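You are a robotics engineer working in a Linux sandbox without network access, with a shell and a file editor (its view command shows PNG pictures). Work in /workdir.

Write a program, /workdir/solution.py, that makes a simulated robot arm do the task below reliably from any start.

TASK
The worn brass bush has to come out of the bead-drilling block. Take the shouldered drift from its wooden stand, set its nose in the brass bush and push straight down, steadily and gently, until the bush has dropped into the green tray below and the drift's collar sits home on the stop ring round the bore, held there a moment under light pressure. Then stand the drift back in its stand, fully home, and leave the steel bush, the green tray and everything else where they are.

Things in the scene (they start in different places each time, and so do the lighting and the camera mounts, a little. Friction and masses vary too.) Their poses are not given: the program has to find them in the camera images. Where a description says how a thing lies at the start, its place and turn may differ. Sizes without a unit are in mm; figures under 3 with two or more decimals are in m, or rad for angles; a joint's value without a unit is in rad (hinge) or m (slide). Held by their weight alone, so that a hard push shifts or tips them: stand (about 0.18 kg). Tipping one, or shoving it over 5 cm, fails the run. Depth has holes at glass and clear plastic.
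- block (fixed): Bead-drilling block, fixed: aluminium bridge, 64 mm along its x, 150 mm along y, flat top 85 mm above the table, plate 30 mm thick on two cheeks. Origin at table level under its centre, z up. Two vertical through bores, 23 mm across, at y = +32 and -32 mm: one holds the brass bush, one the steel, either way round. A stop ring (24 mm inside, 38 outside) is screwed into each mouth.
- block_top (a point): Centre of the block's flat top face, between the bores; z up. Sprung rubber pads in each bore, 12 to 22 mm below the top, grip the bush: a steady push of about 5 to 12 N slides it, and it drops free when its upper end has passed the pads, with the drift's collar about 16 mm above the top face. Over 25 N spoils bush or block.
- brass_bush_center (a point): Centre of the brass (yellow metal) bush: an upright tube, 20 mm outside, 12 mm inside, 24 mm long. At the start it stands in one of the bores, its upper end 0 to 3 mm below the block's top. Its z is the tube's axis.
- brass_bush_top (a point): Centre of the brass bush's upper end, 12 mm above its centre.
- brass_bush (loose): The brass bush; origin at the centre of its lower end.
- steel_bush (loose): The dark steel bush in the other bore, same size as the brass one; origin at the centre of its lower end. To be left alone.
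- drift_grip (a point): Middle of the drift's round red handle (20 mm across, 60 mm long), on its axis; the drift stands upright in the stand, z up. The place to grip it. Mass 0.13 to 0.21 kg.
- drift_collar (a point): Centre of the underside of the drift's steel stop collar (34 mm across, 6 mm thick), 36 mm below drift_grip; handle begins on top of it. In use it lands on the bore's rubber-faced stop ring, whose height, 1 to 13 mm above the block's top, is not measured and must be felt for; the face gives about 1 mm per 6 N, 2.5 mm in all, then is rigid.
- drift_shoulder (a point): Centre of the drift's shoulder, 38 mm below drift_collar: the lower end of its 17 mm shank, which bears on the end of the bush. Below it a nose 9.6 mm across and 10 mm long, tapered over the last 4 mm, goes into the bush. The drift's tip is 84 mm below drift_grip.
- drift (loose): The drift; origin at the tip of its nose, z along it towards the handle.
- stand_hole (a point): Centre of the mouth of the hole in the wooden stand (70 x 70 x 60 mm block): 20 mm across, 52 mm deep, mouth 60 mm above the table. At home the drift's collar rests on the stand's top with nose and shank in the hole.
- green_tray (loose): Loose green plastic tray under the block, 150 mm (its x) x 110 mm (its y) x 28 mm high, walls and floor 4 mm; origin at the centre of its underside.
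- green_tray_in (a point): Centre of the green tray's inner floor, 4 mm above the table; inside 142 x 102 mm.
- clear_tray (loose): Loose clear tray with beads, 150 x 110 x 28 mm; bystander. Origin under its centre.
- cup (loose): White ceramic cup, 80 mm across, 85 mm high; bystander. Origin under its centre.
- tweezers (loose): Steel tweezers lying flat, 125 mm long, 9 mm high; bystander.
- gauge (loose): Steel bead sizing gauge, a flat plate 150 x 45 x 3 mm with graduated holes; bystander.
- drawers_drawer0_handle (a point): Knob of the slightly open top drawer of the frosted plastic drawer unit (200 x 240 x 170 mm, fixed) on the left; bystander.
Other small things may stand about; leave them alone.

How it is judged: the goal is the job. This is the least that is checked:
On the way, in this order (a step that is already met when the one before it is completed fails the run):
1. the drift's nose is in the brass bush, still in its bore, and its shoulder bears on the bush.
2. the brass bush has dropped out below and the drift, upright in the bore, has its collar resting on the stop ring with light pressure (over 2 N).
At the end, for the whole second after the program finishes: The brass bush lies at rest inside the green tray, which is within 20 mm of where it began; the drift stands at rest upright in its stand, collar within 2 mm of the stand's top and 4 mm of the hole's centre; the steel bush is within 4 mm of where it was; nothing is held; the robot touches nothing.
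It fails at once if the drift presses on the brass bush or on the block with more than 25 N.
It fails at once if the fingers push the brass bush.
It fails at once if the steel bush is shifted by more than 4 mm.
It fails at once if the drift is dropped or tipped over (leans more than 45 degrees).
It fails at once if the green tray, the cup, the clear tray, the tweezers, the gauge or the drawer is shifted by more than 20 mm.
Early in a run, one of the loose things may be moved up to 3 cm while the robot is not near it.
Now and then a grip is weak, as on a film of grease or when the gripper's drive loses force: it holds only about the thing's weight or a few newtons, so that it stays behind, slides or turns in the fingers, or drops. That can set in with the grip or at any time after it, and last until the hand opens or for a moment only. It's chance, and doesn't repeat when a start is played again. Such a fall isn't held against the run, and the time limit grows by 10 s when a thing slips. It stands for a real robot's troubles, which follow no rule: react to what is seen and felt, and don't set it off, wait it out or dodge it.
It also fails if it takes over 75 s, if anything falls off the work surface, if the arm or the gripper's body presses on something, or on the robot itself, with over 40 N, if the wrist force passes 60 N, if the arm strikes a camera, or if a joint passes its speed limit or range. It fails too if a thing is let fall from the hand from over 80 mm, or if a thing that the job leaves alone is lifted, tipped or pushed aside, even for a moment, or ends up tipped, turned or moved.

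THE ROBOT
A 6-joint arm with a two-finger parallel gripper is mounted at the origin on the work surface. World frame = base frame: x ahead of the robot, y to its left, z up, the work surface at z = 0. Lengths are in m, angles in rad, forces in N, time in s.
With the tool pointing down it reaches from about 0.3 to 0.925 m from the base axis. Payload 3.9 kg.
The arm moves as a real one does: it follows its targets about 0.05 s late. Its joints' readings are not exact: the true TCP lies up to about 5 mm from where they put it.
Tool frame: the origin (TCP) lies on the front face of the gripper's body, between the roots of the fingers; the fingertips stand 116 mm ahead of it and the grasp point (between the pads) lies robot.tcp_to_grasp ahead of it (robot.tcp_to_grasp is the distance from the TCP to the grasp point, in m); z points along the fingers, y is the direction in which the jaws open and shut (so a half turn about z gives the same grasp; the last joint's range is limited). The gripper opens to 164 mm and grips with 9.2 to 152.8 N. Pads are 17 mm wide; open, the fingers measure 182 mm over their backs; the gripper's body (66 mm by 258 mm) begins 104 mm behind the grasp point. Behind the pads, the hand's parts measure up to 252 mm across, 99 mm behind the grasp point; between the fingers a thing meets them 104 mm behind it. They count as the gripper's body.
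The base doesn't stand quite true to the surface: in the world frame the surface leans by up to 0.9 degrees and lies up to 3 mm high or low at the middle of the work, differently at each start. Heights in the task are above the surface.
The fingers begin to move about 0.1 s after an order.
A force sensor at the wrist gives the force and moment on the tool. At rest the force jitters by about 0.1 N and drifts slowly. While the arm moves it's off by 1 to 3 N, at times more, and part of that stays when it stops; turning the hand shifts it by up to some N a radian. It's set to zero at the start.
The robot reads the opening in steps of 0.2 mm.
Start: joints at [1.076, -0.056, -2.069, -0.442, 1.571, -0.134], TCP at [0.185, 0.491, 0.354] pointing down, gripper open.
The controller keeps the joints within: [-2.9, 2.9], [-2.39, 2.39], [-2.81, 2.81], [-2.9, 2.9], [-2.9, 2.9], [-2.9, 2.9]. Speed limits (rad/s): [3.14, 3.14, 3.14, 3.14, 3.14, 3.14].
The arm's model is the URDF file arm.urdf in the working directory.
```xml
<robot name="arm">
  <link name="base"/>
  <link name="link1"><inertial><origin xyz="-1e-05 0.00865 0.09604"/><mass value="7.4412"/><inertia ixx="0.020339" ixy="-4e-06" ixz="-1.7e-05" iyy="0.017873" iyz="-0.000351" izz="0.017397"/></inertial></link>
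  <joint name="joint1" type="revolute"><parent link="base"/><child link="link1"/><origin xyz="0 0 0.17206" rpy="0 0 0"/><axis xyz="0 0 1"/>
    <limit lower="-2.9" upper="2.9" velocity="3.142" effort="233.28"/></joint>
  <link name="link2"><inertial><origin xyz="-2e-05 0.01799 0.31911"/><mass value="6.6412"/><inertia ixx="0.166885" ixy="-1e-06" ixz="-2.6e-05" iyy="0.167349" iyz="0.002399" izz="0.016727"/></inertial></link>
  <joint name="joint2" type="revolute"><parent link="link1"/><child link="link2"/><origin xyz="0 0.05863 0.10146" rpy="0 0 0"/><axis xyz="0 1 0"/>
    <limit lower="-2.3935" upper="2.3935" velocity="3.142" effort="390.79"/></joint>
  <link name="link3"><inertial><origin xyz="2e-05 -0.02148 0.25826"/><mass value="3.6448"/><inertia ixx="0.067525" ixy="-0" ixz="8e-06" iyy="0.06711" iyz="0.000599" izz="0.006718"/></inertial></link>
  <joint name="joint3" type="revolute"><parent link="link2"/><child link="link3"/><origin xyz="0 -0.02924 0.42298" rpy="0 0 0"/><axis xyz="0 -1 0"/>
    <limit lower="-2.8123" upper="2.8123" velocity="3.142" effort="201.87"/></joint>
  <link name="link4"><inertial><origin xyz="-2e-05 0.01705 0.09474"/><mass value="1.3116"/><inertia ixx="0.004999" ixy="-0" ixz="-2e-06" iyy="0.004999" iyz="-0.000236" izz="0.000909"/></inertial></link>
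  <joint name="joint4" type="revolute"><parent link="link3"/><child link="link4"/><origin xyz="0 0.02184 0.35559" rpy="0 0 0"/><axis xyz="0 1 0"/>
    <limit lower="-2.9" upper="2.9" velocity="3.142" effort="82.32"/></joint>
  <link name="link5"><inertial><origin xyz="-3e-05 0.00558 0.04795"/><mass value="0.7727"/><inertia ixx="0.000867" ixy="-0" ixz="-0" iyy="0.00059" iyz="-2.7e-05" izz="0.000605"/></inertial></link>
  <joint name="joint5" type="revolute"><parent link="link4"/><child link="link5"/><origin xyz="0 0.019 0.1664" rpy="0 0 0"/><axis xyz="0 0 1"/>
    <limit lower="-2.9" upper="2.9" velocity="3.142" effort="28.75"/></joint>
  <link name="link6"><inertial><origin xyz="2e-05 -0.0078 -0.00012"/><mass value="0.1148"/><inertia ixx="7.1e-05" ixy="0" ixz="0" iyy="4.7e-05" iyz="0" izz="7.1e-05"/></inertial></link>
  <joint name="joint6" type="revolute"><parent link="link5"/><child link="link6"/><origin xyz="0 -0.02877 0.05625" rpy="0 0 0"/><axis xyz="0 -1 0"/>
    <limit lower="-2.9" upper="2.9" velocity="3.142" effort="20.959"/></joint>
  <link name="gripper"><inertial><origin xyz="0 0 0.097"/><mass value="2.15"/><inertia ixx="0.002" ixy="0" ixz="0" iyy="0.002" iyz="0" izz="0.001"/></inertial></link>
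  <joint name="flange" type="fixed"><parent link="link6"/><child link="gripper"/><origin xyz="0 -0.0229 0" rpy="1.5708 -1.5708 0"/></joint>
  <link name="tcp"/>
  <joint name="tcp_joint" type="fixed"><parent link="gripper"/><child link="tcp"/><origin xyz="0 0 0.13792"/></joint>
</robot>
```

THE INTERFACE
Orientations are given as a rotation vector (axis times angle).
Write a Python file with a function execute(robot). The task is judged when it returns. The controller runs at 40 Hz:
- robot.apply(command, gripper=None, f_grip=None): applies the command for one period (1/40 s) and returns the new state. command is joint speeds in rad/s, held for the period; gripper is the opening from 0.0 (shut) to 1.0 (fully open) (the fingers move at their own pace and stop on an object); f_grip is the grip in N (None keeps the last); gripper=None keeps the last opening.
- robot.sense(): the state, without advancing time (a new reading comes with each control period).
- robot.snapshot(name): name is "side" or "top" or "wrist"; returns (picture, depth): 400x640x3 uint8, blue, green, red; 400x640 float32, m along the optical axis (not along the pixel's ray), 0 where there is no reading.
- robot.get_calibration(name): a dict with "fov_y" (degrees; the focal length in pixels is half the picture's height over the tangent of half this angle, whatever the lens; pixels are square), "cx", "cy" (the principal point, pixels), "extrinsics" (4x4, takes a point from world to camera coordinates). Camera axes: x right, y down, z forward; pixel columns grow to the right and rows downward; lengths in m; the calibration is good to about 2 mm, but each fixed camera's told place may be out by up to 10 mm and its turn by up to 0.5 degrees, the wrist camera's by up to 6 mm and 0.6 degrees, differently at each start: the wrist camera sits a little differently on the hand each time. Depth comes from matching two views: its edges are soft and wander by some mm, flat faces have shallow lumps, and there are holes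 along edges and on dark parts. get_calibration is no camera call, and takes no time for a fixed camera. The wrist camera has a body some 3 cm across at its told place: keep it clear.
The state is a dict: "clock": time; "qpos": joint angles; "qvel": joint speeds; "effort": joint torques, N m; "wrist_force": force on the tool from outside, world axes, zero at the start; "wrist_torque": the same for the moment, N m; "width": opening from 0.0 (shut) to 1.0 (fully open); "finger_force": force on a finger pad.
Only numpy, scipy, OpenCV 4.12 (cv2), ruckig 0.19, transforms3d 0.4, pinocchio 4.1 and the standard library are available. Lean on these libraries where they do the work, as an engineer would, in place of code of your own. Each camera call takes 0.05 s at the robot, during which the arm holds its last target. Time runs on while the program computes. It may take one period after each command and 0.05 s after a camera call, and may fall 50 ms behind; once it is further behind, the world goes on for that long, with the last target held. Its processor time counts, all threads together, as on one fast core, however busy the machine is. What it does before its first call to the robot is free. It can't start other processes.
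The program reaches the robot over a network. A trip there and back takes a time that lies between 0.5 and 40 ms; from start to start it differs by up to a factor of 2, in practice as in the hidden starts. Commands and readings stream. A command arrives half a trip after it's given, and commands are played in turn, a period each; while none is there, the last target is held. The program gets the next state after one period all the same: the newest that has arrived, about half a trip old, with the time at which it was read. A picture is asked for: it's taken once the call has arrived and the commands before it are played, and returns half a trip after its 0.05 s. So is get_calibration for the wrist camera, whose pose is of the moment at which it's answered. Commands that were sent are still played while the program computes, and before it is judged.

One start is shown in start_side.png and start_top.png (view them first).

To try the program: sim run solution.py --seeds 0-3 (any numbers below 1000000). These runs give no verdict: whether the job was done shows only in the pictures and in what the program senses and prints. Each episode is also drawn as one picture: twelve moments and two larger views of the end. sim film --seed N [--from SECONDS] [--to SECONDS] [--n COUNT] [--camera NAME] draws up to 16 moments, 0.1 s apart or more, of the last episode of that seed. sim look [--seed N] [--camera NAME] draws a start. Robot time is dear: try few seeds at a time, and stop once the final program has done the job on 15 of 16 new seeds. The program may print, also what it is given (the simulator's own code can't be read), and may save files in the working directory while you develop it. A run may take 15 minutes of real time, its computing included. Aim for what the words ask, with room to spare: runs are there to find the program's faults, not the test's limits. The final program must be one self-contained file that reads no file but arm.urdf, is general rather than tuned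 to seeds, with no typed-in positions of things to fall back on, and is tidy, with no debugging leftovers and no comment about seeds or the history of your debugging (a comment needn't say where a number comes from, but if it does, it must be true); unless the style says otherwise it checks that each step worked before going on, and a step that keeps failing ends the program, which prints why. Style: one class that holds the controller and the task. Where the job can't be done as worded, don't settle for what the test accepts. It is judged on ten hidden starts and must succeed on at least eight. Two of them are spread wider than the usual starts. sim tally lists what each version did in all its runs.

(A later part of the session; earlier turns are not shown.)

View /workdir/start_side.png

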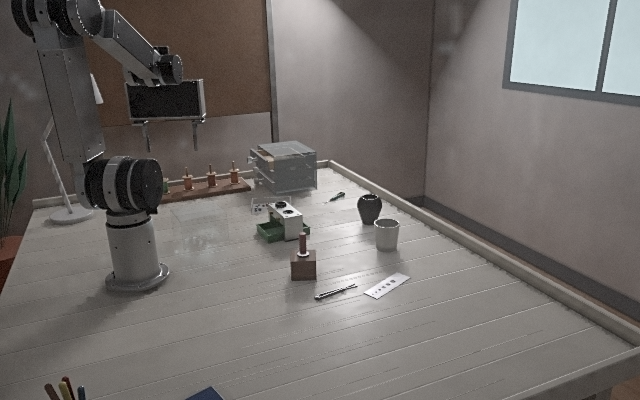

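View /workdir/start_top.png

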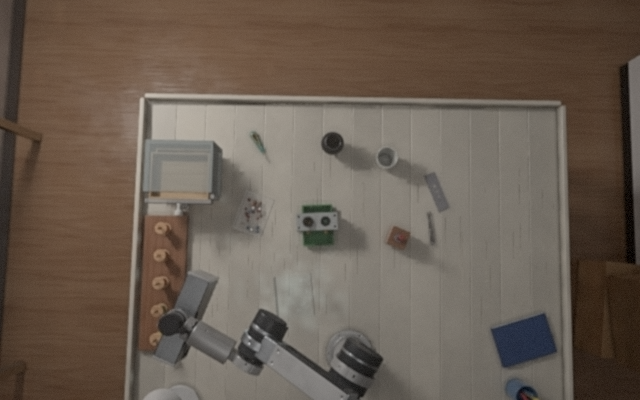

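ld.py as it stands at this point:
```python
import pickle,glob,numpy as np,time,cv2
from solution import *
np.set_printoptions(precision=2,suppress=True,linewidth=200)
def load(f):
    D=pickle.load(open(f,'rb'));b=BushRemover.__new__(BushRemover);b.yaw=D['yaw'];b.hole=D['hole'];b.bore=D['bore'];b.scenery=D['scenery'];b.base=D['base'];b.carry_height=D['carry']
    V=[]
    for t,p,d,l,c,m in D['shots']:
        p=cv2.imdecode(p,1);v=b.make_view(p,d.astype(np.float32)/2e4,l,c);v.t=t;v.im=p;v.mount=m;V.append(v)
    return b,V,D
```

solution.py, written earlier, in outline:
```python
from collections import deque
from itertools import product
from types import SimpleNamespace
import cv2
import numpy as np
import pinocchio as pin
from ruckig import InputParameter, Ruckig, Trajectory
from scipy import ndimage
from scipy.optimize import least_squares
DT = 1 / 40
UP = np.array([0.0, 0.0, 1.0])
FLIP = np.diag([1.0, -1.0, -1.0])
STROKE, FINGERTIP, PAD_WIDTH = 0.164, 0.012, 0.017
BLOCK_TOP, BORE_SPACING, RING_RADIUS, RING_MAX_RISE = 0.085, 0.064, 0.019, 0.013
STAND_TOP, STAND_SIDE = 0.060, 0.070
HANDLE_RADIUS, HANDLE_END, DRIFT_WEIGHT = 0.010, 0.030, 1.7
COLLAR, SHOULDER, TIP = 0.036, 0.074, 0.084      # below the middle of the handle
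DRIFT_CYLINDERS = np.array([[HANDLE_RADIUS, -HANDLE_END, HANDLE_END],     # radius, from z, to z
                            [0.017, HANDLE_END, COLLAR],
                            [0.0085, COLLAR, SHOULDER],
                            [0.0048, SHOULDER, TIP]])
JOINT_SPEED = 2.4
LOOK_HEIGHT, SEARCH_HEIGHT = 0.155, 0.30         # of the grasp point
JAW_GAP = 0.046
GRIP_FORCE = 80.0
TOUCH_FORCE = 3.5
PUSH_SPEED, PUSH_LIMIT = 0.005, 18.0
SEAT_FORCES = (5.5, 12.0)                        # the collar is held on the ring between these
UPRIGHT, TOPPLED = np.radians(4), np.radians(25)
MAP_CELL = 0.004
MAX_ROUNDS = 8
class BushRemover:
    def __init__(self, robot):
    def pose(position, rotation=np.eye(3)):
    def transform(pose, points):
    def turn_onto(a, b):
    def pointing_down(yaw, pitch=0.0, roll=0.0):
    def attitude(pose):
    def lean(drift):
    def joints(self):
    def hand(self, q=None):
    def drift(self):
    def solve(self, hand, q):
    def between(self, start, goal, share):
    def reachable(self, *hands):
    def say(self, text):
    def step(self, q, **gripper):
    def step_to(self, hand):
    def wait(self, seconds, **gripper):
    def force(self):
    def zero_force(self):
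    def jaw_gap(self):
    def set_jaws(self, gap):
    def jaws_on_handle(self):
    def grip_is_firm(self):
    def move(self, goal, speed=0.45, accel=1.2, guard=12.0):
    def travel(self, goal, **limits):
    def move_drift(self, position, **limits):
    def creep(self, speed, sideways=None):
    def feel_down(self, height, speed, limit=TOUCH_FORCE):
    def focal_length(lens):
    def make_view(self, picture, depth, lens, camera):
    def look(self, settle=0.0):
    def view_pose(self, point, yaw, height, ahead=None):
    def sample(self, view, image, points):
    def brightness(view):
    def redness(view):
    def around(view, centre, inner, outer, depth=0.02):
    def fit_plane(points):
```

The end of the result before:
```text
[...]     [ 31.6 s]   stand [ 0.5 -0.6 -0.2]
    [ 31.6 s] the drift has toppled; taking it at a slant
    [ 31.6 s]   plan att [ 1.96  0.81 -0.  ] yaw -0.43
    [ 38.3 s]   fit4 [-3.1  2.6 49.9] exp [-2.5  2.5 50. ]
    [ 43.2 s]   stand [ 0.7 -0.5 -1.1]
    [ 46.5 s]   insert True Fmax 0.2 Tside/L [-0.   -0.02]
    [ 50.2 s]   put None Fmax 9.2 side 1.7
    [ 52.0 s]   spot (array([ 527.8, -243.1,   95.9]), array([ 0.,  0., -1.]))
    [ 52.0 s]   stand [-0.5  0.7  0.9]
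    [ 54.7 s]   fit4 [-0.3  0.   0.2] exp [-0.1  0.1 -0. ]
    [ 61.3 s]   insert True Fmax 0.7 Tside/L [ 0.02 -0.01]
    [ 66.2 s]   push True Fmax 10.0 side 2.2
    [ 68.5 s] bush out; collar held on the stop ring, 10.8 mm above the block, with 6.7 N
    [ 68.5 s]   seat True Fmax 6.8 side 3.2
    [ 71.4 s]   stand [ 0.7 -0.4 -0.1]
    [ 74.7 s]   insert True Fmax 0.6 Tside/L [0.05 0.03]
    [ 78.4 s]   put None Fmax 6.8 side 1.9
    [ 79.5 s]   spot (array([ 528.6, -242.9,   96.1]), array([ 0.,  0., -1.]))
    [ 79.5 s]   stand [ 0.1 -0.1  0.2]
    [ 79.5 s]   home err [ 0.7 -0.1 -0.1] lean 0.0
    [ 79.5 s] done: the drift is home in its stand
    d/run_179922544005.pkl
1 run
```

```bash
cd /workdir; sed -n '505,860p' solution.py; python3 -m pyflakes solution.py 2>&1 | head -3
```

```text
        if np.abs(fit.fun).max() > 8:
            raise RuntimeError("the views of the block do not agree")
        self.mount, self.joint_offsets, self.depth_scale, normal, rings = unpack(fit.x)
        level = self.turn_onto(normal, UP)
        self.bore = np.r_[rings[0, :2], BLOCK_TOP + np.mean([seen.rise for seen in sightings])]
        self.base = self.pose(self.bore - level @ rings[0], level)
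        self.q = self.joints()
        return np.r_[rings.mean(axis=0)[:2], BLOCK_TOP]

    def locate_stand(self, view, trusted=False):
        """Update `hole` from the outline of the stand's top, if all of it is in view.

        An oblique view is less exact; unless trusted, it counts only if it shows that the stand has moved.
        """
        top = self.around(view, self.hole, 0, 0.1, depth=0.005)
        if top.sum() < 500:
            return
        top &= np.abs(view.points[..., 2] - np.median(view.points[top, 2])) < 0.0025
        _, labels, stats, _ = cv2.connectedComponentsWithStats(
            cv2.morphologyEx(top.astype(np.uint8), cv2.MORPH_OPEN, np.ones((3, 3), np.uint8)))
        for label in 1 + np.argsort(-stats[1:, cv2.CC_STAT_AREA])[:3]:
            points = view.points[labels == label]
            centre, sides, _ = cv2.minAreaRect(1000 * points[:, :2])
            if np.abs(np.array(sides) / 1000 - STAND_SIDE).max() < 0.005:
                mouth = np.r_[np.array(centre) / 1000, np.median(points[:, 2])]
                overhead = np.linalg.norm((view.camera[:3, 3] - mouth)[:2]) < 0.02
                if trusted or overhead or np.linalg.norm(mouth - self.hole) > 0.003:
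                    self.hole = mouth
                return

    # ------------------------------------------------------------------ finding the drift

    def spot_drift(self, view):
        """Pose of a drift that stands or lies in this view, or None."""
        redness = self.redness(view)
        red = (cv2.blur(redness, (3, 3)) > 0.11) & (view.points[..., 2] < view.camera[2, 3] - 0.15)
        _, labels, stats, _ = cv2.connectedComponentsWithStats(red.astype(np.uint8))
        best, best_area = None, 0.0004
        for label in 1 + np.argsort(-stats[1:, cv2.CC_STAT_AREA])[:3]:
            handle = view.points[labels == label].astype(float)
            if len(handle) < 40:
                continue
            centre = np.median(handle, axis=0)
            handle = handle[np.abs(handle[:, 2] - centre[2]) < 0.018]       # dark holes can look red too
            pixel_area = ((view.camera[2, 3] - centre[2]) / self.focal_length(view.lens)) ** 2
            if len(handle) * pixel_area < 0.00015:
                continue
            end = np.median(handle[handle[:, 2] > np.percentile(handle[:, 2], 80) - 0.002], axis=0)
            guesses = [(end - HANDLE_END * UP, -UP)]
            variances, directions = np.linalg.eigh(np.cov(handle.T))
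            if variances[2] > 0.009 ** 2:
                guesses += [(centre - 0.007 * UP, sign * directions[:, 2]) for sign in (1, -1)]
            points = view.points[self.around(view, centre, 0, 0.1, depth=0.1) & (view.points[..., 2] > 0.004)]
            for middle, axis in guesses:
                guess = self.pose(middle, self.turn_onto(-UP, axis) @ self.pointing_down(self.yaw))
                drift, count = self.fit_drift(points, guess, [0, 1, 2, 3, 4])
                if count * pixel_area > best_area:
                    best, best_area = drift, count * pixel_area
        if best is not None and self.lean(best) < UPRIGHT:
            end = self.transform(best, -HANDLE_END * UP)
            sharp = self.fit_circle(view, -redness, end, HANDLE_RADIUS)
            best = self.pose((end if sharp is None else sharp) - HANDLE_END * UP, self.pointing_down(self.yaw))
        return best

    def look_down(self, point, height, turns):
        """View from right above the point, with the first of these turns of the hand that the arm can reach."""
        for turn in turns:
            hand = self.view_pose(point, self.yaw + turn, height)
            if self.reachable(hand):
                self.travel(hand)
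                return self.look(settle=0.3)
        raise RuntimeError("the camera cannot get over the drift")

    def find_drift(self):
        """Pose of the drift at rest, and the view from right above in which it was measured."""
        searches = [(0.0, 1.3), (1.4, 0.7), (-1.4, -0.7)]
        for _ in range(12):
            view = self.look_down(self.drift_place, max(LOOK_HEIGHT, self.drift_place[2] + 0.06), (0.0, 1.3, -1.3))
            drift = self.spot_drift(view)
            if drift is not None:
                miss = np.linalg.norm(drift[:3, 3] - self.drift_place)
                if miss < (0.008 if self.lean(drift) < UPRIGHT else 0.0015):
                    self.drift_place = drift[:3, 3]
                    return drift, view
            while drift is None:
                if not searches:
                    raise RuntimeError("cannot find the drift")
                drift = self.spot_drift(self.look_down(self.drift_place, SEARCH_HEIGHT, searches.pop(0)))
            self.drift_place = drift[:3, 3]
        raise RuntimeError("the drift does not come to rest")

    def fit_held(self, views, guess):
        """Pose in the hand frame of the drift between the jaws, or None."""
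        points = np.concatenate([
            self.transform(self.mount @ np.linalg.inv(view.camera), view.points[:300, 240:390].reshape(-1, 3))
            for view in views])
        points = points[(np.abs(points[:, 1]) < HANDLE_RADIUS / 2) & (np.linalg.norm(points, axis=1) < 0.1)]
        some = points[::1 + len(points) // 500]
        slid = max((guess @ self.pose(slide * UP) for slide in np.arange(-8, 15) * 0.003),
                   key=lambda g: np.sum(np.abs(self.drift_distance(some, g[:3, 3], g[:3, 2])) < 0.002))
        starts = [guess] if np.allclose(slid, guess) else [guess, slid]
        held, count = max((self.fit_drift(points, start, [0, 2, 4]) for start in starts), key=lambda fit: fit[1])
        return held if count > 250 * len(views) else None

    @staticmethod
    def slant(held):
        """Angle from the fingers to the drift, about the direction in which the jaws shut."""
        return np.arctan2(held[0, 2], held[2, 2])

    def is_slanted(self):
        return abs(self.slant(self.held)) > TOPPLED

    def grip_kept(self, view):
        """Whether the drift still sits in the fingers as it did.

        If it has shifted, `held` is brought up to date; if it is gone, the hand opens.
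        """
        views = [view]
        for frames in (1, 5):       # a doubt from one picture is settled with more
            views += [self.look() for _ in range(frames - len(views))]
            now = self.fit_held(views, self.held) if self.jaws_on_handle() else None
            if now is not None:
                shift, turn = np.linalg.norm((now - self.held)[:3, 3]), abs(self.slant(now) - self.slant(self.held))
                if shift < 0.0013 and turn < np.radians(3):
                    return True
        if now is None:
            self.say("the drift has left the fingers")
            self.release()
            return False
        self.say(f"the drift slid {1000 * shift:.1f} mm and turned {np.degrees(turn):.1f} degrees in the fingers")
        self.held = now if turn > np.radians(2) else self.pose(now[:3, 3], self.held[:3, :3])
        return False

    # ------------------------------------------------------------------ handling the drift

    def hand_fits(self, hand, nearby=None):
        """Whether the hand can come down to this pose: its body over the scenery, its fingers over `nearby`."""
        body = np.mgrid[-0.033:0.034:0.022, -0.13:0.131:0.02, -0.26:-0.09:0.02].reshape(3, -1).T
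        body = self.transform(hand, np.vstack([body, self.mount[:3, 3] + [0.02, 0, 0.015]]))
        if np.any(body[:, 2] < self.height_under(body, self.scenery, 0.016) + 0.012):
            return False
        if nearby is None:
            return True
        fingers = np.array([[x, side * (JAW_GAP / 2 + y + 0.25 * (FINGERTIP - z)), z] for x, side, y, z in product(
            (-PAD_WIDTH / 2, 0, PAD_WIDTH / 2), (-1, 1), (-0.012, 0, 0.008), np.arange(FINGERTIP, -0.1, -0.008))])
        fingers = self.transform(hand, fingers)
        return np.all(fingers[:, 2] >= self.height_under(fingers, nearby, 0.004))

    def plan_slanted_grip(self, drift, view):
        """For a toppled drift: a hand pose to grip it from and a yaw at which to stand it in the stand."""
        points = view.points[self.around(view, np.r_[drift[:2, 3], 0.07], 0, 0.15, depth=0.062)]
        nearby = points[self.drift_distance(points, drift[:3, 3], drift[:3, 2]) > 0.006]
        below = nearby[nearby[:, 2] < drift[2, 3] - 0.008]
        floor = self.height_under(drift[None, :3, 3], below, 0.04)[0] + 0.002
        heading = np.arctan2(drift[1, 2], drift[0, 2])
        bearing = np.arctan2(self.hole[1], self.hole[0])
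        for twist, slant, along in product((0, 0.2, -0.2), np.radians([50, 60, 40, 70, 80]), (0, 0.01, -0.012)):
            tilt = self.lean(drift) - slant
            position = self.transform(drift, along * UP)
            position[2] = max(position[2], floor + FINGERTIP * np.cos(tilt) + PAD_WIDTH / 2 * abs(np.sin(tilt)))
            hand = self.pose(position, self.pointing_down(heading + twist, tilt))
            above = self.pose(np.r_[position[:2], self.carry_height], hand[:3, :3])
            if not (self.hand_fits(hand, nearby) and self.reachable(above, hand)):
                continue
            for yaw in bearing + np.array([0, 0.6, -0.6, 1.2, -1.2, 1.8, -1.8, 2.4, -2.4]):
                rotation = self.pointing_down(yaw, -slant)
                over = self.pose(np.r_[self.hole[:2], self.carry_height], rotation)
                home = self.pose(self.hole + COLLAR * UP, rotation)
                if self.hand_fits(home) and self.reachable(above, over, home):
                    return hand, yaw
        raise RuntimeError("the fallen drift lies where the hand cannot take it")

    def pick(self, drift, view):
        """Grip the drift by its handle and measure how it sits in the fingers."""
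        if self.lean(drift) < TOPPLED:
            hand, self.carry_yaw = drift, self.yaw
            self.travel(hand @ self.pose(-0.055 * UP))
            arrived = self.move(hand, speed=0.1, accel=0.5, guard=6.0)
        else:
            self.say("the drift has toppled; taking it at a slant")
            hand, self.carry_yaw = self.plan_slanted_grip(drift, view)
            self.travel(self.pose(np.r_[hand[:2, 3], self.carry_height], hand[:3, :3]))
            arrived = self.move(self.pose(0.025 * UP) @ hand, speed=0.15, accel=0.6, guard=6.0)
            if arrived:
                self.zero_force()
                self.move(hand, speed=0.015, accel=0.1, guard=4.0)      # may end with the fingertips on the table
        if arrived:
            self.zero_force()
            self.force_zero[2] -= DRIFT_WEIGHT
            self.set_jaws(0.0)
        held = None
        if arrived and self.grip_is_firm():
            expected = np.linalg.inv(self.hand()) @ drift
            rotation = pin.exp3(np.array([0, self.slant(expected), 0]))
            held = self.fit_held([self.look() for _ in range(4)], self.pose(expected[:3, 3] * [1, 0, 1], rotation))
        if held is None:
            self.say("no firm grip on the handle")
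            self.release()
            return False
        self.held = self.pose(held[:3, 3], rotation) if self.lean(drift) < UPRIGHT else held
        return True

    def release(self):
        """Open the jaws and draw the hand up, clear of the handle."""
        if self.held is not None:
            self.drift_place = self.drift()[:3, 3]
        self.held = None
        self.set_jaws(JAW_GAP)
        hand = self.hand(self.q)
        hand[2, 3] = max(hand[2, 3] + 0.06, LOOK_HEIGHT)
        self.travel(hand, speed=0.2, accel=0.6)

    def put_down(self, height):
        """Lower the drift until it is borne, which is at this height at the lowest, and let go."""
        if self.held is not None:
            if self.feel_down(height + 0.004, 0.02):
                self.feel_down(height - 0.002, 0.004)
            self.release()

    def lift(self):
        """Lift the drift to the carrying height; if the grip proves weak, put it back and let go."""
        start = self.drift()
        if not self.grip_is_firm():
            self.say("the grip has gone weak")
            self.release()
            return False
        direction = -start[:3, 2] if self.lean(start) < TOPPLED else UP
        way = direction * (self.carry_height - start[2, 3]) / direction[2]
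        self.move(self.pose(way) @ self.hand(self.q), speed=0.12, accel=0.4)
        kept = self.grip_kept(self.look(settle=0.1))
        if self.held is None:
            return False
        if self.grip_is_firm() and (kept or self.lean(start) > TOPPLED):
            return True
        self.say("putting the drift back for a new grip")
        back = np.linalg.inv(self.held)
        if self.lean(start) < TOPPLED:
            self.move(self.pose(np.r_[start[:2, 3], self.drift()[2, 3]], start[:3, :3]) @ back)
        self.move(self.pose(min(self.drift()[2, 3] - start[2, 3], 0.045) * UP) @ start @ back,
                  speed=0.08, accel=0.4, guard=4.0)
        self.zero_force()
        self.put_down(start[2, 3])
        return False

    def carry(self, target):
        """Carry the drift to above the target. Returns a view from there, or None if it was lost."""
        for _ in range(4):
            if self.drift()[2, 3] < self.carry_height - 0.003:
                self.move(self.pose((self.carry_height - self.drift()[2, 3]) * UP) @ self.hand(self.q))
            arrived = self.move_drift(np.r_[target[:2], self.carry_height], accel=0.9, guard=8.0)
            view = self.look(settle=0.25)
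            if self.grip_kept(view) and arrived:
                return view
            if self.held is None:
                return None
        raise RuntimeError("cannot carry the drift without it shifting")

    def inside(self, mouth):
        """Whether the held drift is upright with its shoulder in the hole that has this mouth."""
        shoulder = self.transform(self.drift(), SHOULDER * UP)
        return (self.lean(self.drift()) < UPRIGHT and np.linalg.norm((shoulder - mouth)[:2]) < 0.005
                and shoulder[2] < mouth[2] - 0.002)

    def insert(self, axis, clear, deep):
        """Lower the handle from the height `clear` to `deep`, trying beside the axis if the drift catches."""
        offsets = [(0.0, 0.0)] + [(0.002 * np.cos(a), 0.002 * np.sin(a)) for a in np.radians([0, 180, 60, 240, 120, 300])]
        for offset in offsets:
            self.move_drift(np.r_[axis[:2] + offset, clear], speed=0.04, accel=0.25, guard=4.0)
            self.zero_force()
            if self.feel_down(deep, 0.006):
                return True
            self.grip_kept(self.look())
            if self.held is None:
                return False
            if self.drift()[2, 3] < deep:
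                return True
            self.say("the drift caught on the way in")
            self.move(self.pose(0.003 * UP) @ self.hand(), speed=0.04, accel=0.25)
        return False

    # ------------------------------------------------------------------ the task

    def collar_rise(self):
        return self.drift()[2, 3] - COLLAR - BLOCK_TOP

    def push_bush(self):
        """Push steadily until the bush lets go or the collar nears the ring."""
        next_check, resisted = 0.032, False
        while self.jaws_on_handle():
            rise, load = self.collar_rise(), self.force()[2]
            resisted |= load > TOUCH_FORCE
            if rise < self.bore[2] - BLOCK_TOP + 0.001 or (resisted and load < 1.5 and rise < 0.019):
                return True
            if load > PUSH_LIMIT:
                self.say("the bush does not give")
                self.move(self.pose(0.003 * UP) @ self.hand(), speed=0.02, accel=0.2)
                return False
            if 0.019 < rise < next_check and (load < TOUCH_FORCE or not self.grip_is_firm()):
                next_check = rise - 0.004
                if not self.grip_kept(self.look()):
                    return False
            self.creep(PUSH_SPEED * min(1.0, 0.3 + 2 * (1 - load / PUSH_LIMIT)))
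        return False

    def seat_collar(self):
        """Feel for the stop ring and hold the collar on it for a second under light pressure."""
        ring = self.bore[2] - BLOCK_TOP
        low, high = SEAT_FORCES
        pressed_for, deadline = 0.0, self.state["clock"] + 9.0
        while pressed_for < 1.0:
            rise, load = self.collar_rise(), self.force()[2]
            if rise < ring - 0.004 or self.state["clock"] > deadline or not self.jaws_on_handle():
                self.say("the stop ring was not felt")
                return False
            pressed_for = pressed_for + DT if load > TOUCH_FORCE and rise < ring + 0.0015 else 0.0
            if rise > ring + 0.0015 and load < TOUCH_FORCE:
                off_centre = (self.bore - (self.hand(self.q) @ self.held)[:3, 3])[:2]
                self.creep(PUSH_SPEED, sideways=np.clip(2 * off_centre, -0.002, 0.002))
            else:
                speed = 0.0005 * (low + 1 - load) if load < low else -0.0003 * max(load - high, 0)
                self.creep(min(speed, 0.0025), sideways=np.zeros(2))
        if not self.grip_kept(self.look()):
            return False
        self.say(f"bush out; collar held on the stop ring, {1000 * rise:.1f} mm above the block, with {load:.1f} N")
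        return True

    def remove_bush(self):
        """Take the drift to the brass bush and push it out; after a slip, leave the drift in the bore."""
        if not self.inside(self.bore):
            if not self.lift() or self.carry(self.bore) is None:
                return
            if not self.insert(self.bore, BLOCK_TOP + TIP + 0.003, BLOCK_TOP + SHOULDER + 0.0015):
                return
        self.bush_out = self.push_bush() and self.seat_collar()
        if not self.bush_out and self.held is not None:
            self.grip_kept(self.look())
            self.put_down(self.bore[2] + COLLAR)

    def stow(self):
        """Stand the drift in its stand, feel that it is borne and let go, unless it is lost on the way."""
        for _ in range(3):
            if not self.inside(self.hole):
                view = self.carry(self.hole) if self.lift() else None
                if view is None:
                    return
                # In a slanted grip, seeing drift and stand together cancels the camera's error along the fingers.
                self.locate_stand(view, trusted=self.is_slanted())
                self.move_drift(self.hole + (TIP + 0.015) * UP, speed=0.12, accel=0.5, guard=6.0)
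                went_in = self.insert(self.hole, self.hole[2] + SHOULDER + 0.003, self.hole[2] + SHOULDER - 0.004)
                if not went_in and self.held is not None:
                    continue
            self.put_down(self.hole[2] + COLLAR)
            return
        raise RuntimeError("the drift does not go into the stand")

    def is_home(self, drift):
```

```bash
cd /workdir; python3 - <<'E'
s=open('solution.py').read()
def rep(a,b):
    global s
    assert s.count(a)==1,a
    s=s.replace(a,b)
i=s.index("        for _ in range(4):\n            if self.drift()[2, 3] < self.carry_height");j=s.index("    def inside(")
s=s[:i]+'''        above = np.r_[target[:2], self.carry_height]
        for _ in range(3):
            if self.drift()[2, 3] < self.carry_height - 0.003:
                self.move(self.pose((self.carry_height - self.drift()[2, 3]) * UP) @ self.hand(self.q))
            arrived = self.move_drift(above, accel=0.9, guard=8.0)
            view = self.look(settle=0.25)
            kept = self.grip_kept(view)
            if self.held is None:
                return None
            if arrived and (kept or self.move_drift(above, guard=8.0)):
                return view
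        raise RuntimeError("cannot carry the drift to its place")

'''+s[j:]
rep("def put_down(self, height):","def put_down(self, height, speed=0.02):")
rep("self.feel_down(height + 0.004, 0.02)","self.feel_down(height + 0.004, speed)")
rep("self.put_down(self.bore[2] + COLLAR)","self.put_down(self.bore[2] + COLLAR, speed=0.008)")
rep("        offsets = [(0.0, 0.0)] + [(0.002 * np.cos(a), 0.002 * np.sin(a)) for a in np.radians([0, 180, 60, 240, 120, 300])]\n        for offset in offsets:",
"        angles = np.radians([0, 180, 60, 240, 120, 300])\n        for offset in np.vstack([[0, 0], 0.002 * np.c_[np.cos(angles), np.sin(angles)]]):")
open('solution.py','w').write(s)
E
sed -i 's/def put_down(s,h): return s.stat(.put.,super().put_down,h)/def put_down(s,h,speed=.02): return s.stat("put",super().put_down,h,speed)/' hook.py
cat > o10.py <<'E'
from ld import *
import solution
b,V,D=load(sorted(glob.glob('d/run_*'))[0]);b.mount=V[-1].mount;b.base=np.eye(4);b.model=pin.buildModelFromUrdf('arm.urdf');b.data=b.model.createData();b.tcp=b.model.getFrameId('tcp');b.tcp_to_hand=b.pose([0,0,.1042])
q0=np.array([1.076,-0.056,-2.069,-0.442,1.571,-0.134])
for r in (.32,.35,.38,.42,.7,.8,.88):
    b.q=q0;p=np.array([r,0,.085]);sv=[int(b.reachable(b.view_pose(p,t,.155+e,.06))) for t,e in ((1.3,0),(.4,.09),(-.4,0),(-1.3,0))]
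    print(r,sv,[int(b.reachable(b.view_pose(p,t,.155),b.pose([r,0,.15],b.pointing_down(0)),b.pose([r,0,.096],b.pointing_down(0)),b.pose([r,0,.2],b.pointing_down(0)))) for t in (0,1.3,-1.3)])
am=np.argmax
def spy(a,*k,**kw):
    if a.ndim==2:
        i=np.unravel_index(am(a),a.shape);c=a.copy();c[max(i[0]-25,0):i[0]+25,max(i[1]-25,0):i[1]+25]=-1;print('%.2f/%.2f'%(a.max(),c.max()),end='  ')
    return am(a,*k,**kw)
np.argmax=spy
for f in sorted(glob.glob('d/run_*')):
    D=pickle.load(open(f,'rb'));t,p,d,l,c,m=D['shots'][0]
    b.robot=SimpleNamespace(get_calibration=lambda n:l,snapshot=lambda n:(cv2.imdecode(p,1),d.astype(np.float32)/2e4));print(b.survey_table())
E
python3 o10.py; sim run solution.py --seeds 100-107
```

```text
0.32 [1, 1, 1, 1] [0, 0, 0]
0.35 [1, 1, 1, 1] [1, 1, 1]
0.38 [1, 1, 1, 1] [1, 1, 1]
0.42 [1, 1, 1, 1] [1, 1, 1]
0.7 [1, 1, 1, 1] [1, 1, 1]
0.8 [1, 1, 1, 1] [1, 1, 1]
0.88 [1, 1, 1, 1] [1, 1, 1]
1.27/0.50  1.72/0.76  (array([0.47, 0.1 , 0.09]), array([ 0.46, -0.17,  0.07]))
1.37/0.50  1.53/0.62  (array([0.47, 0.01, 0.08]), array([ 0.46, -0.26,  0.05]))
1.24/0.45  1.88/0.74  (array([0.47, 0.14, 0.08]), array([ 0.5 , -0.12,  0.05]))
1.23/0.47  2.04/1.02  (array([ 0.6, -0. ,  0.1]), array([ 0.54, -0.22,  0.07]))
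1.25/0.36  1.58/1.00  (array([ 0.51, -0.04,  0.08]), array([ 0.57, -0.28,  0.05]))
1.24/0.45  1.88/0.74  (array([0.47, 0.14, 0.08]), array([ 0.5 , -0.12,  0.05]))
1.38/0.50  1.92/0.66  (array([0.62, 0.02, 0.1 ]), array([ 0.54, -0.22,  0.08]))
seed 100: ran (40.05 s, 0.93 s of it while the program computed)
  peaks (forces smoothed over 0.04 s; joint_speed as a share of its limit): {'wrist_N': 9.59, 'joint_speed': 0.76}
  printed:
    [  9.6 s] brass bush at [0.615 0.163], stand at [ 0.557 -0.125]
    [ 27.7 s] bush out; collar held on the stop ring, 5.8 mm above the block, with 6.5 N
    [ 38.7 s] done: the drift is home in its stand
seed 101: ran (39.85 s, 0.48 s of it while the program computed)
  peaks (forces smoothed over 0.04 s; joint_speed as a share of its limit): {'wrist_N': 6.98, 'joint_speed': 0.75}
  printed:
    [  9.2 s] brass bush at [0.613 0.08 ], stand at [ 0.532 -0.132]
    [ 27.5 s] bush out; collar held on the stop ring, 3.7 mm above the block, with 6.9 N
    [ 38.5 s] done: the drift is home in its stand
seed 102: ran (40.53 s, 0.99 s of it while the program computed)
  peaks (forces smoothed over 0.04 s; joint_speed as a share of its limit): {'wrist_N': 7.91, 'joint_speed': 0.76}
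  printed:
    [  9.3 s] brass bush at [0.537 0.119], stand at [ 0.524 -0.125]
    [ 28.2 s] bush out; collar held on the stop ring, 1.8 mm above the block, with 6.0 N
    [ 39.2 s] done: the drift is home in its stand
seed 103: ran (40.57 s, 0.77 s of it while the program computed)
  peaks (forces smoothed over 0.04 s; joint_speed as a share of its limit): {'wrist_N': 10.4, 'joint_speed': 0.75}
  printed:
    [  9.6 s] brass bush at [0.479 0.02 ], stand at [ 0.439 -0.214]
    [ 28.3 s] bush out; collar held on the stop ring, 2.0 mm above the block, with 6.1 N
    [ 39.3 s] done: the drift is home in its stand
seed 104: ran (40.55 s, 0.78 s of it while the program computed)
  peaks (forces smoothed over 0.04 s; joint_speed as a share of its limit): {'wrist_N': 7.78, 'joint_speed': 0.75}
  printed:
    [  9.5 s] brass bush at [0.586 0.063], stand at [ 0.499 -0.234]
    [ 28.1 s] bush out; collar held on the stop ring, 3.7 mm above the block, with 7.8 N
    [ 39.2 s] done: the drift is home in its stand
seed 105: ran (44.5 s, 0.98 s of it while the program computed)
  peaks (forces smoothed over 0.04 s; joint_speed as a share of its limit): {'wrist_N': 7.29, 'joint_speed': 0.66}
  printed:
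    [  9.6 s] brass bush at [0.607 0.14 ], stand at [ 0.58  -0.147]
    [ 13.1 s] the grip has gone weak
    [ 32.1 s] bush out; collar held on the stop ring, 10.2 mm above the block, with 6.4 N
    [ 43.2 s] done: the drift is home in its stand
seed 106: ran (39.47 s, 0.64 s of it while the program computed)
  peaks (forces smoothed over 0.04 s; joint_speed as a share of its limit): {'wrist_N': 8.99, 'joint_speed': 0.75}
  printed:
    [  9.6 s] brass bush at [0.484 0.052], stand at [ 0.406 -0.202]
    [ 27.1 s] bush out; collar held on the stop ring, 8.7 mm above the block, with 6.2 N
    [ 38.2 s] done: the drift is home in its stand
seed 107: ran (40.55 s, 1.36 s of it while the program computed)
  peaks (forces smoothed over 0.04 s; joint_speed as a share of its limit): {'wrist_N': 7.73, 'joint_speed': 0.73}
  printed:
    [ 10.0 s] brass bush at [0.507 0.063], stand at [ 0.449 -0.217]
    [ 28.2 s] bush out; collar held on the stop ring, 5.7 mm above the block, with 5.8 N
    [ 39.2 s] done: the drift is home in its stand
seed 100 drawn, picture: /workdir/pics/film_42_100.png
seed 101 drawn, picture: /workdir/pics/film_42_101.png
seed 102 drawn, picture: /workdir/pics/film_42_102.png
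seed 103 drawn, picture: /workdir/pics/film_42_103.png
seed 104 drawn, picture: /workdir/pics/film_42_104.png
seed 105 drawn, picture: /workdir/pics/film_42_105.png
seed 106 drawn, picture: /workdir/pics/film_42_106.png
seed 107 drawn, picture: /workdir/pics/film_42_107.png
8 run
```

```bash
cd /workdir; sim run solution.py --seeds 108-115 | grep -v drawn; sim tally solution.py | tail -20
```

```text
seed 108: ran (39.76 s, 0.66 s of it while the program computed)
  peaks (forces smoothed over 0.04 s; joint_speed as a share of its limit): {'wrist_N': 8.71, 'joint_speed': 0.71}
  printed:
    [  9.5 s] brass bush at [ 0.681 -0.007], stand at [ 0.598 -0.244]
    [ 27.4 s] bush out; collar held on the stop ring, 6.3 mm above the block, with 6.6 N
    [ 38.5 s] done: the drift is home in its stand
seed 109: ran (41.28 s, 0.87 s of it while the program computed)
  peaks (forces smoothed over 0.04 s; joint_speed as a share of its limit): {'wrist_N': 8.12, 'joint_speed': 0.68}
  printed:
    [  9.8 s] brass bush at [0.654 0.086], stand at [ 0.587 -0.263]
    [ 28.8 s] bush out; collar held on the stop ring, 2.2 mm above the block, with 6.6 N
    [ 40.0 s] done: the drift is home in its stand
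seed 110: ran (39.56 s, 1.29 s of it while the program computed)
  peaks (forces smoothed over 0.04 s; joint_speed as a share of its limit): {'wrist_N': 10.04, 'joint_speed': 0.75}
  printed:
    [  9.9 s] brass bush at [0.688 0.202], stand at [ 0.657 -0.085]
    [ 27.2 s] bush out; collar held on the stop ring, 10.9 mm above the block, with 6.6 N
    [ 38.2 s] done: the drift is home in its stand
seed 111: ran (45.13 s, 0.78 s of it while the program computed)
  peaks (forces smoothed over 0.04 s; joint_speed as a share of its limit): {'wrist_N': 8.84, 'joint_speed': 0.75}
  printed:
    [  9.4 s] brass bush at [0.437 0.162], stand at [ 0.482 -0.084]
    [ 12.7 s] the grip has gone weak
    [ 32.8 s] bush out; collar held on the stop ring, 4.1 mm above the block, with 6.3 N
    [ 43.8 s] done: the drift is home in its stand
seed 112: ran (39.35 s, 1.32 s of it while the program computed)
  peaks (forces smoothed over 0.04 s; joint_speed as a share of its limit): {'wrist_N': 7.11, 'joint_speed': 0.75}
  printed:
    [  9.8 s] brass bush at [0.564 0.141], stand at [ 0.625 -0.154]
    [ 27.0 s] bush out; collar held on the stop ring, 11.4 mm above the block, with 6.5 N
    [ 38.0 s] done: the drift is home in its stand
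seed 113: ran (40.03 s, 0.77 s of it while the program computed)
  peaks (forces smoothed over 0.04 s; joint_speed as a share of its limit): {'wrist_N': 9.44, 'joint_speed': 0.75}
  printed:
    [  9.5 s] brass bush at [ 0.496 -0.079], stand at [ 0.569 -0.314]
    [ 27.8 s] bush out; collar held on the stop ring, 4.4 mm above the block, with 6.2 N
    [ 38.7 s] done: the drift is home in its stand
seed 114: ran (40.88 s, 0.8 s of it while the program computed)
  peaks (forces smoothed over 0.04 s; joint_speed as a share of its limit): {'wrist_N': 8.9, 'joint_speed': 0.75}
  printed:
    [  9.5 s] brass bush at [0.539 0.146], stand at [ 0.454 -0.077]
    [ 28.6 s] bush out; collar held on the stop ring, 0.2 mm above the block, with 6.3 N
    [ 39.6 s] done: the drift is home in its stand
seed 115: ran (39.99 s, 0.75 s of it while the program computed)
  peaks (forces smoothed over 0.04 s; joint_speed as a share of its limit): {'wrist_N': 7.72, 'joint_speed': 0.76}
  printed:
    [  9.3 s] brass bush at [0.653 0.145], stand at [ 0.659 -0.073]
    [ 27.8 s] bush out; collar held on the stop ring, 3.8 mm above the block, with 6.7 N
    [ 38.7 s] done: the drift is home in its stand
8 run
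versions 1-2: 3 runs
version 3, dev.py: 3 runs, on seeds 0-2; peak wrist force 3 N, highest fall 0 mm, largest shift of a thing to be left alone 0 mm
version 4, dev.py: 3 runs, on seeds 0-2; peak wrist force 20 N, highest fall 16 mm, largest shift of a thing to be left alone 1 mm
version 5, dev2.py: 4 runs, on seeds 0-3; peak wrist force 15 N, highest fall 25 mm, largest shift of a thing to be left alone 1 mm
version 6, dev.py: 3 runs, on seeds 1,4-5; peak wrist force 10 N, highest fall 25 mm, largest shift of a thing to be left alone 0 mm
version 7, dev.py: 8 runs, on seeds 6-13; peak wrist force 10 N, highest fall 24 mm, largest shift of a thing to be left alone 0 mm
version 8, dev.py: 3 runs, on seeds 20-22; peak wrist force 10 N, highest fall 86 mm, largest shift of a thing to be left alone 7 mm
version 9, dev.py: 1 runs, on seeds 23; peak wrist force 9 N, highest fall 27 mm, largest shift of a thing to be left alone 0 mm
version 10, dev.py: 1 runs, on seeds 24; peak wrist force 10 N, highest fall 44 mm, largest shift of a thing to be left alone 0 mm
version 11, dev.py: 3 runs, on seeds 25-27; peak wrist force 10 N, highest fall 89 mm, largest shift of a thing to be left alone 1 mm
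version 12, dev.py: 1 runs, on seeds 26; peak wrist force 11 N, highest fall 78 mm, largest shift of a thing to be left alone 0 mm
version 13, dev.py: 1 runs, on seeds 21; peak wrist force 10 N, highest fall 89 mm, largest shift of a thing to be left alone 0 mm
version 14, solution.py as it stands: 16 runs, on seeds 100-115; peak wrist force 10 N, highest fall 26 mm, largest shift of a thing to be left alone 1 mm
```

```bash
cd /workdir; python3 - <<'E'
import subprocess,cv2,numpy as np,glob,re
T=dict(zip(range(100,116),[27.7,27.5,28.2,28.3,28.1,32.1,27.1,28.2,27.4,28.8,27.2,32.8,27.0,27.8,28.6,27.8]))
W=[];E=[]
for s,t in T.items():
    o=subprocess.run(f'sim film --seed {s} --from {t+1.2} --to {t+2.0} --n 2 --camera wrist',shell=True,capture_output=True,text=True).stdout
    im=cv2.imread(re.search(r'/\S+png',o).group());
    if s==100: print(im.shape)
    w=im.shape[1]//2 if im.shape[1]>im.shape[0]*2 and im.shape[0]>300 else 300
    W.append(im)
    f=cv2.imread(glob.glob(f'pics/film_*_{s}.png')[-1]);e=np.hstack([f[720:900,210:390],cv2.resize(f[870:1010,780:1020],(309,180))]);cv2.putText(e,str(s),(3,15),0,.5,(0,255,255));E.append(e)
cv2.imwrite('m.png',np.vstack([np.hstack(E[i:i+4]) for i in range(0,16,4)]))
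import pickle;pickle.dump(W,open('d/W.pkl','wb'));cv2.imwrite('w0.png',W[0])
E
```

View /workdir/m.png

View /workdir/w0.png

```text
(450, 1200, 3)
```

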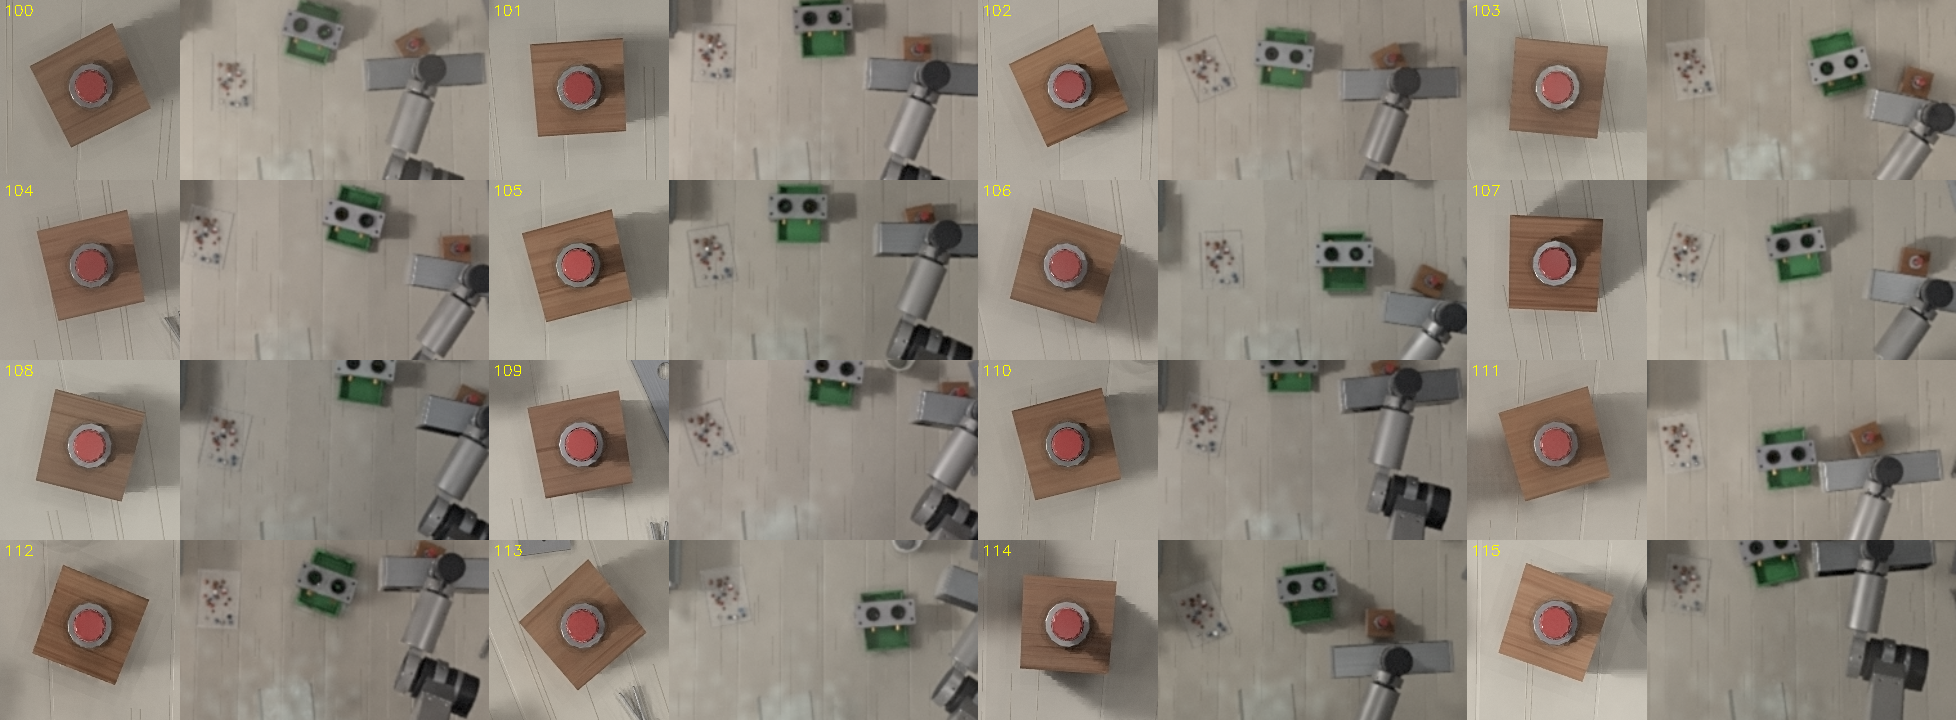

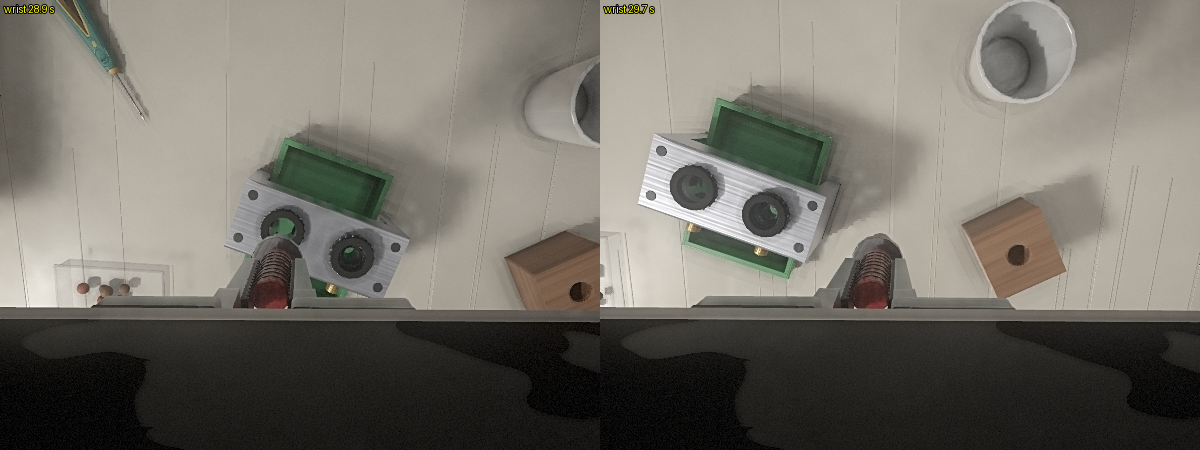

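```bash
cd /workdir; python3 - <<'E'
import pickle,cv2,numpy as np
W=pickle.load(open('d/W.pkl','rb'));E=[cv2.resize(w[100:320,150:430],None,fx=1.7,fy=1.7,interpolation=cv2.INTER_CUBIC) for w in W]
E=[np.clip(255*(e/255.)**.7,0,255).astype(np.uint8) for e in E]
for i,e in enumerate(E): cv2.putText(e,str(100+i),(3,18),0,.6,(0,0,255),2)
cv2.imwrite('m.png',np.vstack([np.hstack(E[i:i+4]) for i in range(0,16,4)]))
E
```

View /workdir/m.png

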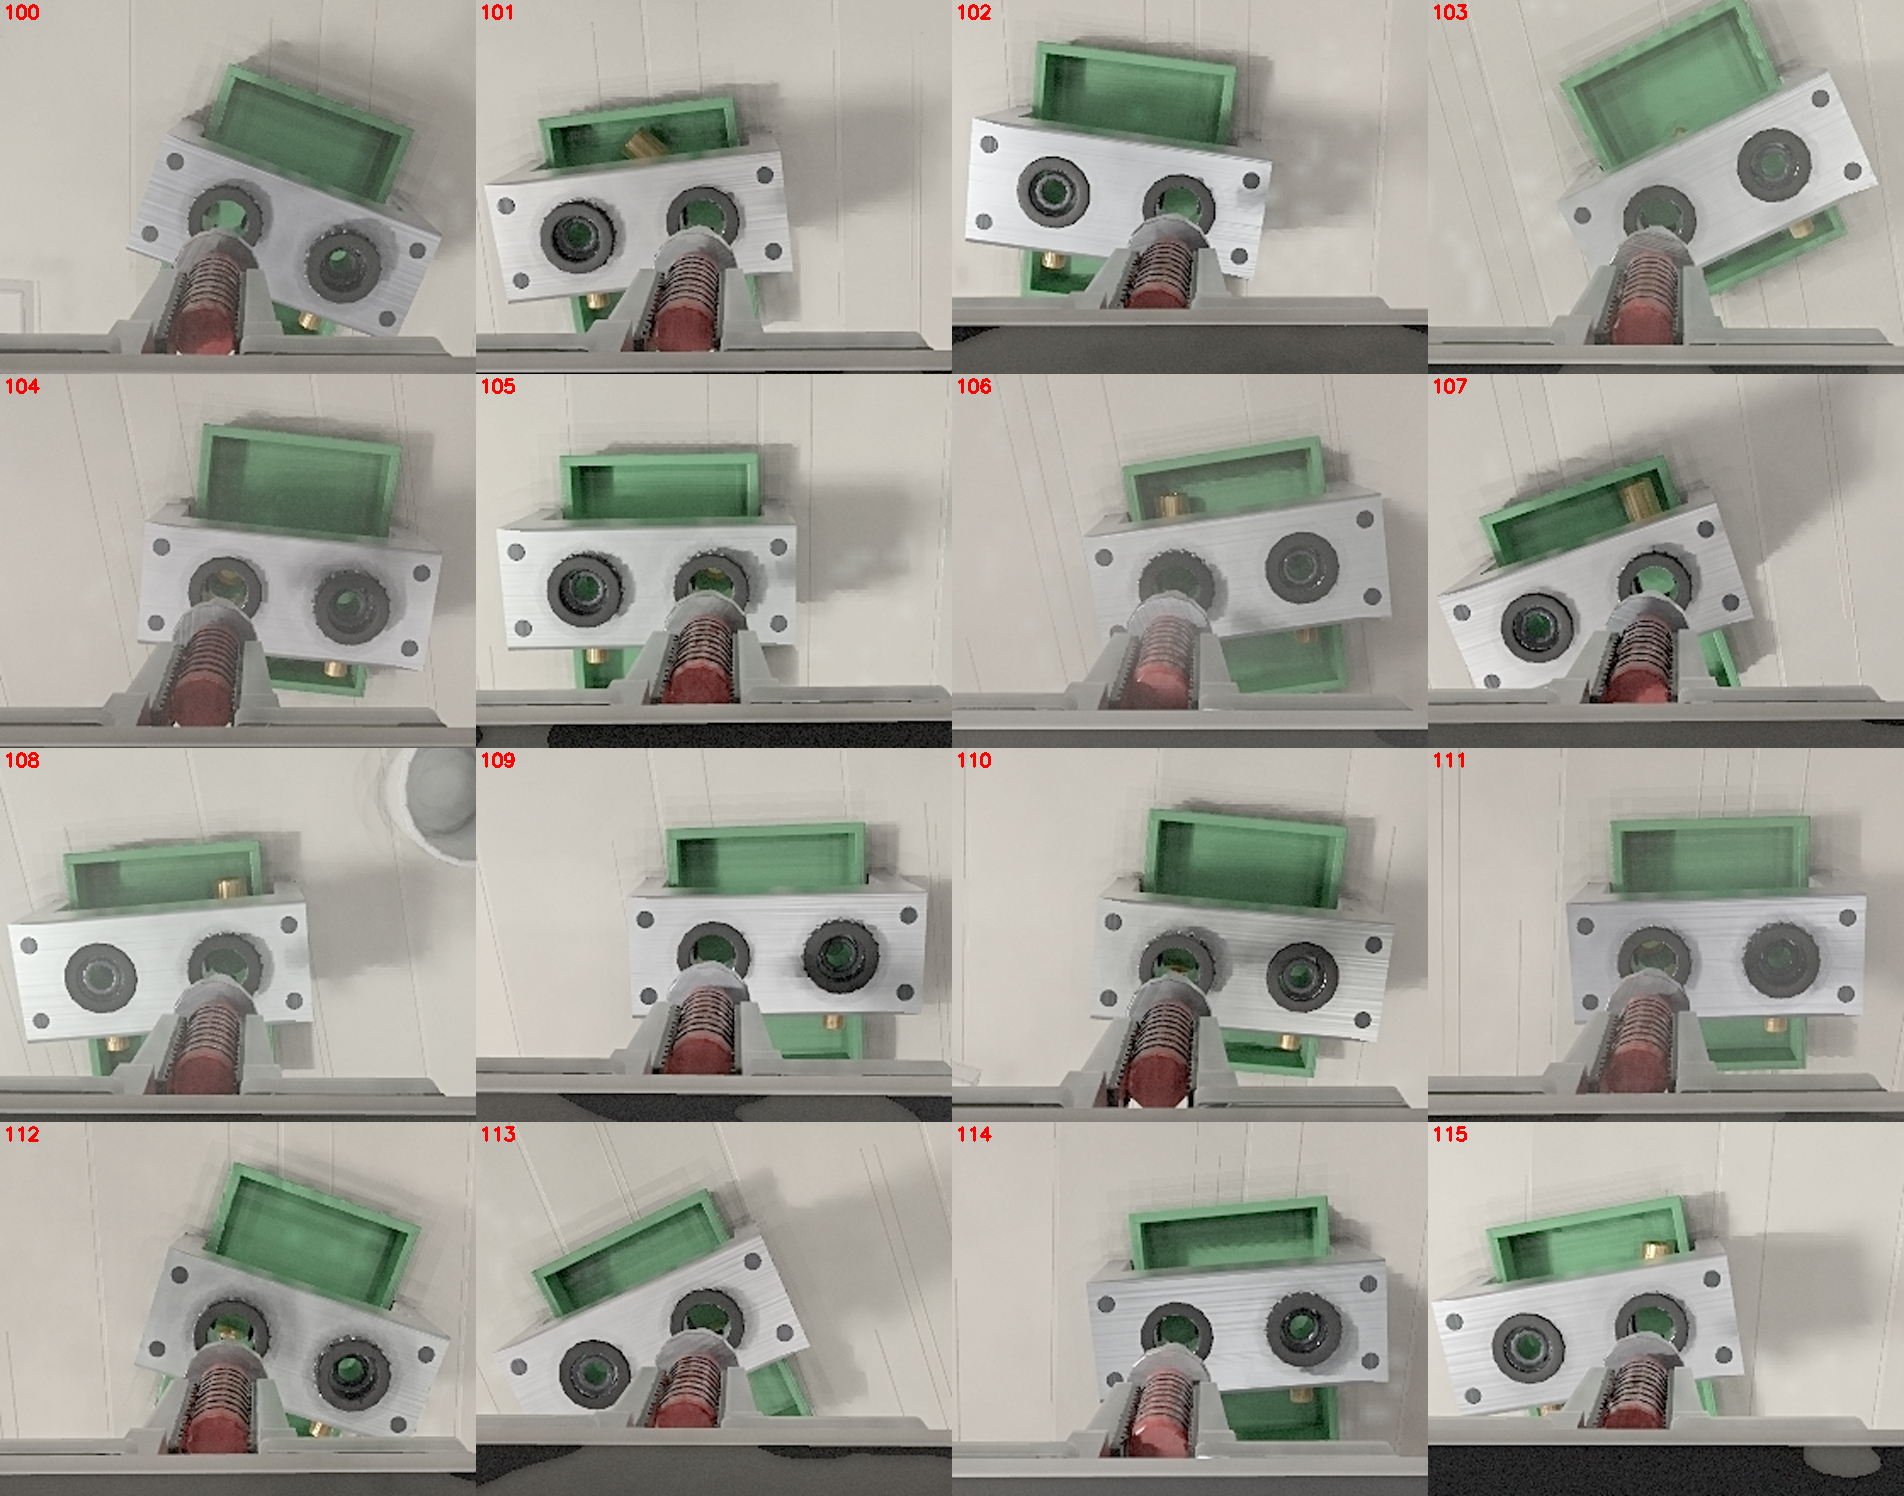

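```bash
cd /workdir; rm -rf d __pycache__ p0.py p1.py v?.py o*.py l.py ld.py dev*.py hook.py inj*.py touch.py mk.sh m.png w0.png; ls; grep -n -i "seed\|debug\|pickle\|open(" solution.py; sim tally solution.py | tail -1
```

```text
arm.urdf
pics
solution.py
start_side.png
start_top.png
version 14, solution.py as it stands: 16 runs, on seeds 100-115; peak wrist force 10 N, highest fall 26 mm, largest shift of a thing to be left alone 1 mm
```

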